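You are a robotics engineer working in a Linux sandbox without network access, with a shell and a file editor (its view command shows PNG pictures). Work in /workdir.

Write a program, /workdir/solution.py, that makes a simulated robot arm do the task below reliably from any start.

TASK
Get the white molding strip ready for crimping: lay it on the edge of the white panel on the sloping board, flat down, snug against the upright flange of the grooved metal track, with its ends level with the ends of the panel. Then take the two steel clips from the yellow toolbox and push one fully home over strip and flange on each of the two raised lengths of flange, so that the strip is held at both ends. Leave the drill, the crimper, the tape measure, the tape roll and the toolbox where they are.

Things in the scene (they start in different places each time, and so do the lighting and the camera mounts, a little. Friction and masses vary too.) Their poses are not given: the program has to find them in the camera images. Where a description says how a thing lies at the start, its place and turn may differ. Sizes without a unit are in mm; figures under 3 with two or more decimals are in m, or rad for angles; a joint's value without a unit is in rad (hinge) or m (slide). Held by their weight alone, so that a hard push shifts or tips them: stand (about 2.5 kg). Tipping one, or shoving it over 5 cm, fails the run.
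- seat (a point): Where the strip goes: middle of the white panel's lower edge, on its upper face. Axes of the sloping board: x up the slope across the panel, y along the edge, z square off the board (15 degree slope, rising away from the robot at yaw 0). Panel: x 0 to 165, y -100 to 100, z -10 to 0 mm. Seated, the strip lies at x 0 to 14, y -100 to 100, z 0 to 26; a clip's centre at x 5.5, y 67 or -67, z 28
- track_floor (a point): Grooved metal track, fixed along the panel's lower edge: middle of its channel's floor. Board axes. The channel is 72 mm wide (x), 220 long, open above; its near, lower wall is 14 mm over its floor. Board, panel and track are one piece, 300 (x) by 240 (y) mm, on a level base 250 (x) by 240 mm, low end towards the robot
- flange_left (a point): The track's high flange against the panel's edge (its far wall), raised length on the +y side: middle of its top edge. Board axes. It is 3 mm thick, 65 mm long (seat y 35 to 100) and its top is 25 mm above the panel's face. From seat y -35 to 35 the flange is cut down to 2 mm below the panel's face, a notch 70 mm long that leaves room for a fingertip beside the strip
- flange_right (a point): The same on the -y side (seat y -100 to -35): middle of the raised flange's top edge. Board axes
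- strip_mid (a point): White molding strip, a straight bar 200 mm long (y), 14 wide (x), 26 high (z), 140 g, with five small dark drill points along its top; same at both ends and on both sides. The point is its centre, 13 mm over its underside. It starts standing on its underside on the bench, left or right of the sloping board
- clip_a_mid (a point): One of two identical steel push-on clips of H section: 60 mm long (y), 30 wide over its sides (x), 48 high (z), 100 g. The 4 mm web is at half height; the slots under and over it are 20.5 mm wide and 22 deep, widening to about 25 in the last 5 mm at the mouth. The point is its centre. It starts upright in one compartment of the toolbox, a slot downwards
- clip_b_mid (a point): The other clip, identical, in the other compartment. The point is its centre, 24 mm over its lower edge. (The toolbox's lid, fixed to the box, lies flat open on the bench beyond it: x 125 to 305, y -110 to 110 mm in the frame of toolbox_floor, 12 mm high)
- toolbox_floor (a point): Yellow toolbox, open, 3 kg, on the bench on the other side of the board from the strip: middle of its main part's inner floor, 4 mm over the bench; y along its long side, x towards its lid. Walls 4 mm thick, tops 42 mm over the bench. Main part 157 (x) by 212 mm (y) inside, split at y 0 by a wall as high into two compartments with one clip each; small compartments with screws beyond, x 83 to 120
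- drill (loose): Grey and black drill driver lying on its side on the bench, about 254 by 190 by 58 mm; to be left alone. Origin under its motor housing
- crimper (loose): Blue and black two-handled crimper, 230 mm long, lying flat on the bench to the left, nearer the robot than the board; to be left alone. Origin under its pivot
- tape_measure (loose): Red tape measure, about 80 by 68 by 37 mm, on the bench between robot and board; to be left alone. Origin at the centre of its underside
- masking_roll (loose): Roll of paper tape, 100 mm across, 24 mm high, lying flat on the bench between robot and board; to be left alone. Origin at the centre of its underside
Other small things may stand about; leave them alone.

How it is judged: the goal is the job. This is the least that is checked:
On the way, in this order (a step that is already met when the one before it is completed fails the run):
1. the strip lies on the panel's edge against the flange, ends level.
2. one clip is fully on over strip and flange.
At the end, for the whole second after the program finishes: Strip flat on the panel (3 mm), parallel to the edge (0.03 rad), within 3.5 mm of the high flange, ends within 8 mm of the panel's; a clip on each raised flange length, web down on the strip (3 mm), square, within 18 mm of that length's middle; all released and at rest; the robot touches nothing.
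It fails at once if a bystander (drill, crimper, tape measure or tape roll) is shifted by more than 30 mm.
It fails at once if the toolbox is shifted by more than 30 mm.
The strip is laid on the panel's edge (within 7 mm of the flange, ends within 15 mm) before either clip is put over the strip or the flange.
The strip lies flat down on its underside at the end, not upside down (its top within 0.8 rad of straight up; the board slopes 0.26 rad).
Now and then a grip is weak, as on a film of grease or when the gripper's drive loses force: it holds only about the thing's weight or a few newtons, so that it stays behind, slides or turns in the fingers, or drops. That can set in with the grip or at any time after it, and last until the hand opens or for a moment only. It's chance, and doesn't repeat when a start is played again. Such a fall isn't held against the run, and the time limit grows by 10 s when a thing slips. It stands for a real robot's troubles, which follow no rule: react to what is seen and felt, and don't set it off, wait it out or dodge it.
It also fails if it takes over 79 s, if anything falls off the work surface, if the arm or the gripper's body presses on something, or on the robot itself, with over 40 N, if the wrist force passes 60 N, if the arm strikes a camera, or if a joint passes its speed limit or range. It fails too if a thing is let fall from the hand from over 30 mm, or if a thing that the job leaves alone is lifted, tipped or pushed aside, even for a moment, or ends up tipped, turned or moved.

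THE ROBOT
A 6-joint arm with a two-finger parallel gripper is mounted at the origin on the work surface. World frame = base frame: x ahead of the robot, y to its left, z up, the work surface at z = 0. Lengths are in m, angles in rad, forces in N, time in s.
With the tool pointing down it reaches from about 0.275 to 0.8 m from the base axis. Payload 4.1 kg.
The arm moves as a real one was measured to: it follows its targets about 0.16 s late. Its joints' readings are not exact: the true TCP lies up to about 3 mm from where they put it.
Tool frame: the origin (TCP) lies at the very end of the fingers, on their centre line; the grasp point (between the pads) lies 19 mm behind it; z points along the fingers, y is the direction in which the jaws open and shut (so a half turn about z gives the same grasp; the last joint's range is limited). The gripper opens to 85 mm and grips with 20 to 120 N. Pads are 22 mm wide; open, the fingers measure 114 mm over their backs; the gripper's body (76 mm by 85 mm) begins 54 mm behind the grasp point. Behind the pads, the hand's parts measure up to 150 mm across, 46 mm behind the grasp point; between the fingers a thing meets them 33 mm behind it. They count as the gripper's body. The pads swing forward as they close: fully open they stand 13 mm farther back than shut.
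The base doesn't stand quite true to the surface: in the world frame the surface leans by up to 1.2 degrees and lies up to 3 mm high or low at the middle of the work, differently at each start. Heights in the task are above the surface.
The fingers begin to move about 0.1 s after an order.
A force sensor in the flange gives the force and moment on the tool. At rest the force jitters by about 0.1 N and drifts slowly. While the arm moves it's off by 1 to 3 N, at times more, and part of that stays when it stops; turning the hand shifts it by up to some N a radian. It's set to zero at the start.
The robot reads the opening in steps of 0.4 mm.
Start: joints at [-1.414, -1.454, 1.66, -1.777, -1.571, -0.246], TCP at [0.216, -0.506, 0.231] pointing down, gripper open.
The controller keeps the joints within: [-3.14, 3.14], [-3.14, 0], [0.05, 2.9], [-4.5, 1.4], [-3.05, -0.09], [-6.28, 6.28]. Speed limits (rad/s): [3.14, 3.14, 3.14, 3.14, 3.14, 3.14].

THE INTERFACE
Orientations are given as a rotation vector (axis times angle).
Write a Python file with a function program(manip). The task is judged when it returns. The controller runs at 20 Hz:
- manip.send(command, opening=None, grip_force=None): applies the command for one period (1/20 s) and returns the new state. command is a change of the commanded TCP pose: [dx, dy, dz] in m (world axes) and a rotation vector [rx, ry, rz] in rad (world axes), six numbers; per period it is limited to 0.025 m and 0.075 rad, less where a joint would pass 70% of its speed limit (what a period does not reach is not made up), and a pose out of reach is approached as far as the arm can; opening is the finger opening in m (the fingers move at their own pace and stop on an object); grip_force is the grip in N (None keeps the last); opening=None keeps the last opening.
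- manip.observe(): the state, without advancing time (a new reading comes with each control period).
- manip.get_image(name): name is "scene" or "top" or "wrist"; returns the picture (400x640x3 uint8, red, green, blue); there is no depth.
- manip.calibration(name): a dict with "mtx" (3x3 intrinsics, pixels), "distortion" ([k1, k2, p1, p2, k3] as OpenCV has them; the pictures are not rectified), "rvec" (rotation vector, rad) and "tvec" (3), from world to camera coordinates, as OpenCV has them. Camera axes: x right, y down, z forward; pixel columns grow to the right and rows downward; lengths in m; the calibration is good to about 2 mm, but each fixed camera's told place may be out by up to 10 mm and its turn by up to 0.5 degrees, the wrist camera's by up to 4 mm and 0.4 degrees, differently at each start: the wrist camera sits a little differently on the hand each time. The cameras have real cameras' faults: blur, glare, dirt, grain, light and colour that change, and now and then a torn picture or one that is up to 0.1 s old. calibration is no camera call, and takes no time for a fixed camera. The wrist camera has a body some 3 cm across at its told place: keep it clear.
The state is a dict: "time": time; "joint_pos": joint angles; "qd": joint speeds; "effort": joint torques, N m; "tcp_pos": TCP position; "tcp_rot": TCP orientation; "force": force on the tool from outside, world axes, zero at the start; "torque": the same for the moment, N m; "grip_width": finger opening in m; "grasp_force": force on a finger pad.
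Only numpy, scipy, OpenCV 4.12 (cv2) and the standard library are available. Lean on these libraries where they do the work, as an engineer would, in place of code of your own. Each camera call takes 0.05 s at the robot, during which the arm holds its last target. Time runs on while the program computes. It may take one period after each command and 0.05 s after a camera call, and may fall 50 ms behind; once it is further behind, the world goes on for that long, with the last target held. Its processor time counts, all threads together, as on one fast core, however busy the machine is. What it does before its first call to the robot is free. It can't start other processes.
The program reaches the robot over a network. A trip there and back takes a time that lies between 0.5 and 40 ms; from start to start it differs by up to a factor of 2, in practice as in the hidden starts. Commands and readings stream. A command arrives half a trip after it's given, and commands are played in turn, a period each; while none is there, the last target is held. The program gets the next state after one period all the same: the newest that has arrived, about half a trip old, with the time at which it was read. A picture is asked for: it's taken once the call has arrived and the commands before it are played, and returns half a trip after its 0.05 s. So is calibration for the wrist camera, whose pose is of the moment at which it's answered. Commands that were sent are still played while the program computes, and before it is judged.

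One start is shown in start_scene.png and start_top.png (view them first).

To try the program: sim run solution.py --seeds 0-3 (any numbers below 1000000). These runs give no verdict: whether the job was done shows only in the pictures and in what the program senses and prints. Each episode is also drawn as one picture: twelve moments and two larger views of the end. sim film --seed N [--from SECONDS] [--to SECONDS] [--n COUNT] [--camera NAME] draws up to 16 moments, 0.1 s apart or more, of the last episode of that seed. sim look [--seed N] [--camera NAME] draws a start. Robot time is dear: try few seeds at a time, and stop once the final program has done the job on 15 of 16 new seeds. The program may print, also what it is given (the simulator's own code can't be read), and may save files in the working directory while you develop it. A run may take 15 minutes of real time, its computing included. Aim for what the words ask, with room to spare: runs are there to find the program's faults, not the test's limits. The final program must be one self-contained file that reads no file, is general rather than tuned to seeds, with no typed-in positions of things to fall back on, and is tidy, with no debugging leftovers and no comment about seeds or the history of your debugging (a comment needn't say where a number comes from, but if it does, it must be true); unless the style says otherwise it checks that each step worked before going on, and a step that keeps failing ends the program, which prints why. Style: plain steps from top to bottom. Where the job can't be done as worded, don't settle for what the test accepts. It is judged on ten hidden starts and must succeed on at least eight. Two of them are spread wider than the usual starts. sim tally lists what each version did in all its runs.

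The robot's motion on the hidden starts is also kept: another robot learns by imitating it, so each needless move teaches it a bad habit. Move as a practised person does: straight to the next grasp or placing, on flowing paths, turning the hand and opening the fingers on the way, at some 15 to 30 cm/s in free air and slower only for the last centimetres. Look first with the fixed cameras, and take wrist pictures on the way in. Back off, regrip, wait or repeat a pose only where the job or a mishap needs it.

View /workdir/start_scene.png

View /workdir/start_top.png

```bash
cd /workdir; ls -la; sim --help; sim run --help; sim look --help; sim film --help; nproc; python3 -c "import cv2,scipy,numpy;print(cv2.__version__,scipy.__version__,numpy.__version__)"; pip list 2>/dev/null
```

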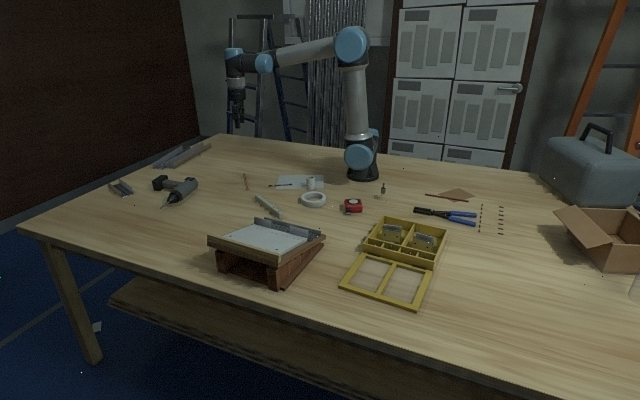

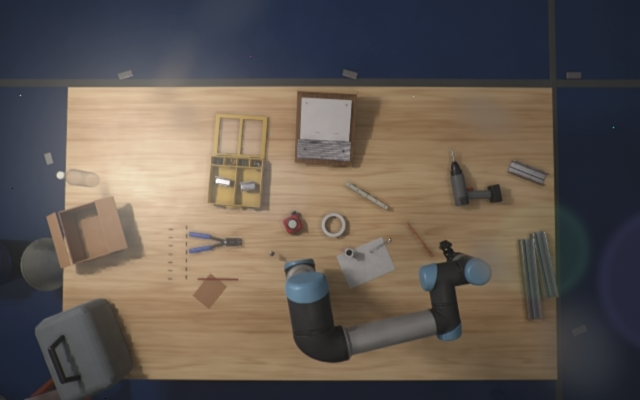

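```text
total 588
drwxr-xr-x  3 agent agent   4096 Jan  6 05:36 .
drwxr-xr-x 23 root  root    4096 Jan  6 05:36 ..
drwxr-xr-x  2 agent agent   4096 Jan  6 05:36 pics
-rw-r--r--  1 agent agent 349249 Jan  1  1970 start_scene.png
-rw-r--r--  1 agent agent 237337 Jan  1  1970 start_top.png
usage: sim [-h] {run,look,film,tally} ...

positional arguments:
  {run,look,film,tally}

options:
  -h, --help            show this help message and exit
usage: sim run [-h] [--seeds SEEDS] [--film] program

positional arguments:
  program

options:
  -h, --help     show this help message and exit
  --seeds SEEDS
  --film
usage: sim look [-h] [--seed SEED] [--camera CAMERA]

options:
  -h, --help       show this help message and exit
  --seed SEED
  --camera CAMERA
usage: sim film [-h] [--seed SEED] [--from START] [--to STOP] [--n N]
                [--camera CAMERA]

options:
  -h, --help       show this help message and exit
  --seed SEED
  --from START
  --to STOP
  --n N
  --camera CAMERA
4
4.12.0 1.16.1 2.3.5
```

```bash
cd /workdir; mkdir -p data; cat > probe0.py <<'E'
import numpy as np, cv2, pickle, time, os
def program(manip):
    s=manip.observe(); print(s)
    d={'s':s}
    for n in ['top','scene','wrist']:
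        d[n]=manip.get_image(n); d[n+'_c']=manip.calibration(n); print(n,d[n+'_c'])
    for n in ['top','scene']:
        d[n+'2']=manip.get_image(n)
    k=len([f for f in os.listdir('data') if f.startswith('s')])
    pickle.dump(d,open('data/s%02d.pkl'%k,'wb'))
    print(manip.observe())
E
sim run probe0.py --seeds 0-1; ls pics data; sim tally
```

```text
seed 0: ran (1.61 s)
  peaks (forces smoothed over 0.04 s; joint_speed as a share of its limit): {'wrist_N': 0.01, 'joint_speed': 0.0}
  printed:
    {'time': 0.0, 'joint_pos': array([-1.414104, -1.4535  ,  1.660008, -1.777296, -1.5708  , -0.246108]), 'qd': array([ 0.00150556, -0.00099634, -0.00332273, -0.00179184, -0.00308559,
           -0.00019338]), 'effort': array([-1.83660986e-01, -2.75354815e+01, -2.27404757e+01, -2.56337933e+00,
           -2.15503017e-03,  1.18807725e-02]), 'tcp_pos': array([ 0.21559631, -0.50595993,  0.23130186]), 'tcp_rot': array([-2.62091765e+00,  1.73215821e+00,  1.30843046e-05]), 'force': array([0., 0., 0.]), 'torque': array([-7.50616196e-05, -1.05614097e-03,  6.38870655e-04]), 'grasp_force': 0.0, 'grip_width': 0.0855}
    top {'mtx': array([[390.29,   0.  , 325.39],
           [  0.  , 389.74, 200.27],
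           [  0.  ,   0.  ,   1.  ]]), 'distortion': array([-0.05142,  0.05872, -0.00047,  0.00085, -0.01933]), 'rvec': array([ 2.1760635 , -2.19902888,  0.05170119]), 'tvec': array([-0.07009732,  0.45115898,  1.61630542])}
    scene {'mtx': array([[380.51,   0.  , 312.84],
           [  0.  , 380.13, 198.35],
           [  0.  ,   0.  ,   1.  ]]), 'distortion': array([0., 0., 0., 0., 0.]), 'rvec': array([ 1.22278817,  1.92727403, -1.15120257]), 'tvec': array([ 0.22920189, -0.09263197,  1.75451781])}
    wrist {'mtx': array([[360.63333333,   0.        , 319.5       ],
           [  0.        , 364.64444444, 199.5       ],
           [  0.        ,   0.        ,   1.        ]]), 'distortion': array([-0.07659,  0.06   ,  0.     ,  0.     ,  0.     ]), 'rvec': array([-0.61025394,  2.99324861,  0.42719728]), 'tvec': array([0.01182435, 0.49223232, 0.53381386])}
    {'time': 0.3083, 'joint_pos': array([-1.414104, -1.4535  ,  1.659996, -1.777296, -1.5708  , -0.246096]), 'qd': array([-0.00171786, -0.00209959,  0.00273599, -0.0025162 ,  0.00026888,
            0.00018156]), 'effort': array([ -0.19845891, -27.57412205, -22.7478207 ,  -2.52505938,
            -0.04140313,  -0.03047133]), 'tcp_pos': array([ 0.21559698, -0.50596413,  0.23130766]), 'tcp_rot': array([ 2.62090598e+00, -1.73217309e+00, -3.64636429e-07]), 'force': array([ 0.0960824 , -0.11738852, -0.0633247 ]), 'torque': array([0.01430607, 0.01963293, 0.00305461]), 'grasp_force': 0.0, 'grip_width': 0.0855}
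seed 1: ran (1.61 s)
  peaks (forces smoothed over 0.04 s; joint_speed as a share of its limit): {'wrist_N': 0.02, 'joint_speed': 0.0}
  printed:
    {'time': 0.0, 'joint_pos': array([-1.414104, -1.4535  ,  1.659996, -1.777296, -1.5708  , -0.246096]), 'qd': array([-4.72704130e-04,  8.78952952e-04, -2.54033051e-03, -8.12711435e-06,
            3.70136687e-03,  2.39492128e-03]), 'effort': array([ 4.81249432e-01, -2.79433200e+01, -2.26681861e+01, -2.54318960e+00,
            6.00881992e-02,  2.78041822e-02]), 'tcp_pos': array([ 0.21559698, -0.50596413,  0.23130766]), 'tcp_rot': array([ 2.62090598e+00, -1.73217309e+00, -3.64636429e-07]), 'force': array([0., 0., 0.]), 'torque': array([0.01224127, 0.00816038, 0.00461265]), 'grasp_force': 0.0, 'grip_width': 0.0855}
    top {'mtx': array([[390.29,   0.  , 325.39],
           [  0.  , 389.74, 200.27],
           [  0.  ,   0.  ,   1.  ]]), 'distortion': array([-0.05142,  0.05872, -0.00047,  0.00085, -0.01933]), 'rvec': array([ 2.17269204, -2.21707261,  0.04898345]), 'tvec': array([-0.04388544,  0.44245536,  1.63605098])}
    scene {'mtx': array([[380.51,   0.  , 312.84],
           [  0.  , 380.13, 198.35],
           [  0.  ,   0.  ,   1.  ]]), 'distortion': array([0., 0., 0., 0., 0.]), 'rvec': array([ 1.22658892,  1.88373462, -1.17372512]), 'tvec': array([ 0.21950183, -0.10398913,  1.73852237])}
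    wrist {'mtx': array([[360.63333333,   0.        , 319.5       ],
           [  0.        , 364.64444444, 199.5       ],
           [  0.        ,   0.        ,   1.        ]]), 'distortion': array([-0.07659,  0.06   ,  0.     ,  0.     ,  0.     ]), 'rvec': array([-0.61025405,  2.99324852,  0.4271975 ]), 'tvec': array([0.01182091, 0.49223069, 0.53381852])}
    {'time': 0.3083, 'joint_pos': array([-1.414104, -1.4535  ,  1.659996, -1.777296, -1.5708  , -0.246096]), 'qd': array([ 0.0014889 , -0.00051908,  0.00089152, -0.00247976,  0.00176537,
            0.00147064]), 'effort': array([ 4.50963390e-01, -2.79746199e+01, -2.27048262e+01, -2.52543201e+00,
            1.03408861e-02, -2.06230994e-03]), 'tcp_pos': array([ 0.21559698, -0.50596413,  0.23130766]), 'tcp_rot': array([ 2.62090598e+00, -1.73217309e+00, -3.64636429e-07]), 'force': array([ 0.02702094,  0.16205564, -0.06400433]), 'torque': array([-0.00674844,  0.00941232,  0.00219137]), 'grasp_force': 0.0, 'grip_width': 0.0855}
2 run
data:
s00.pkl
s01.pkl

pics:
version 1, probe0.py: 2 runs, on seeds 0-1; peak wrist force 0 N, highest fall 0 mm, largest shift of a thing to be left alone 0 mm
The program as it stands hasn't run.
```

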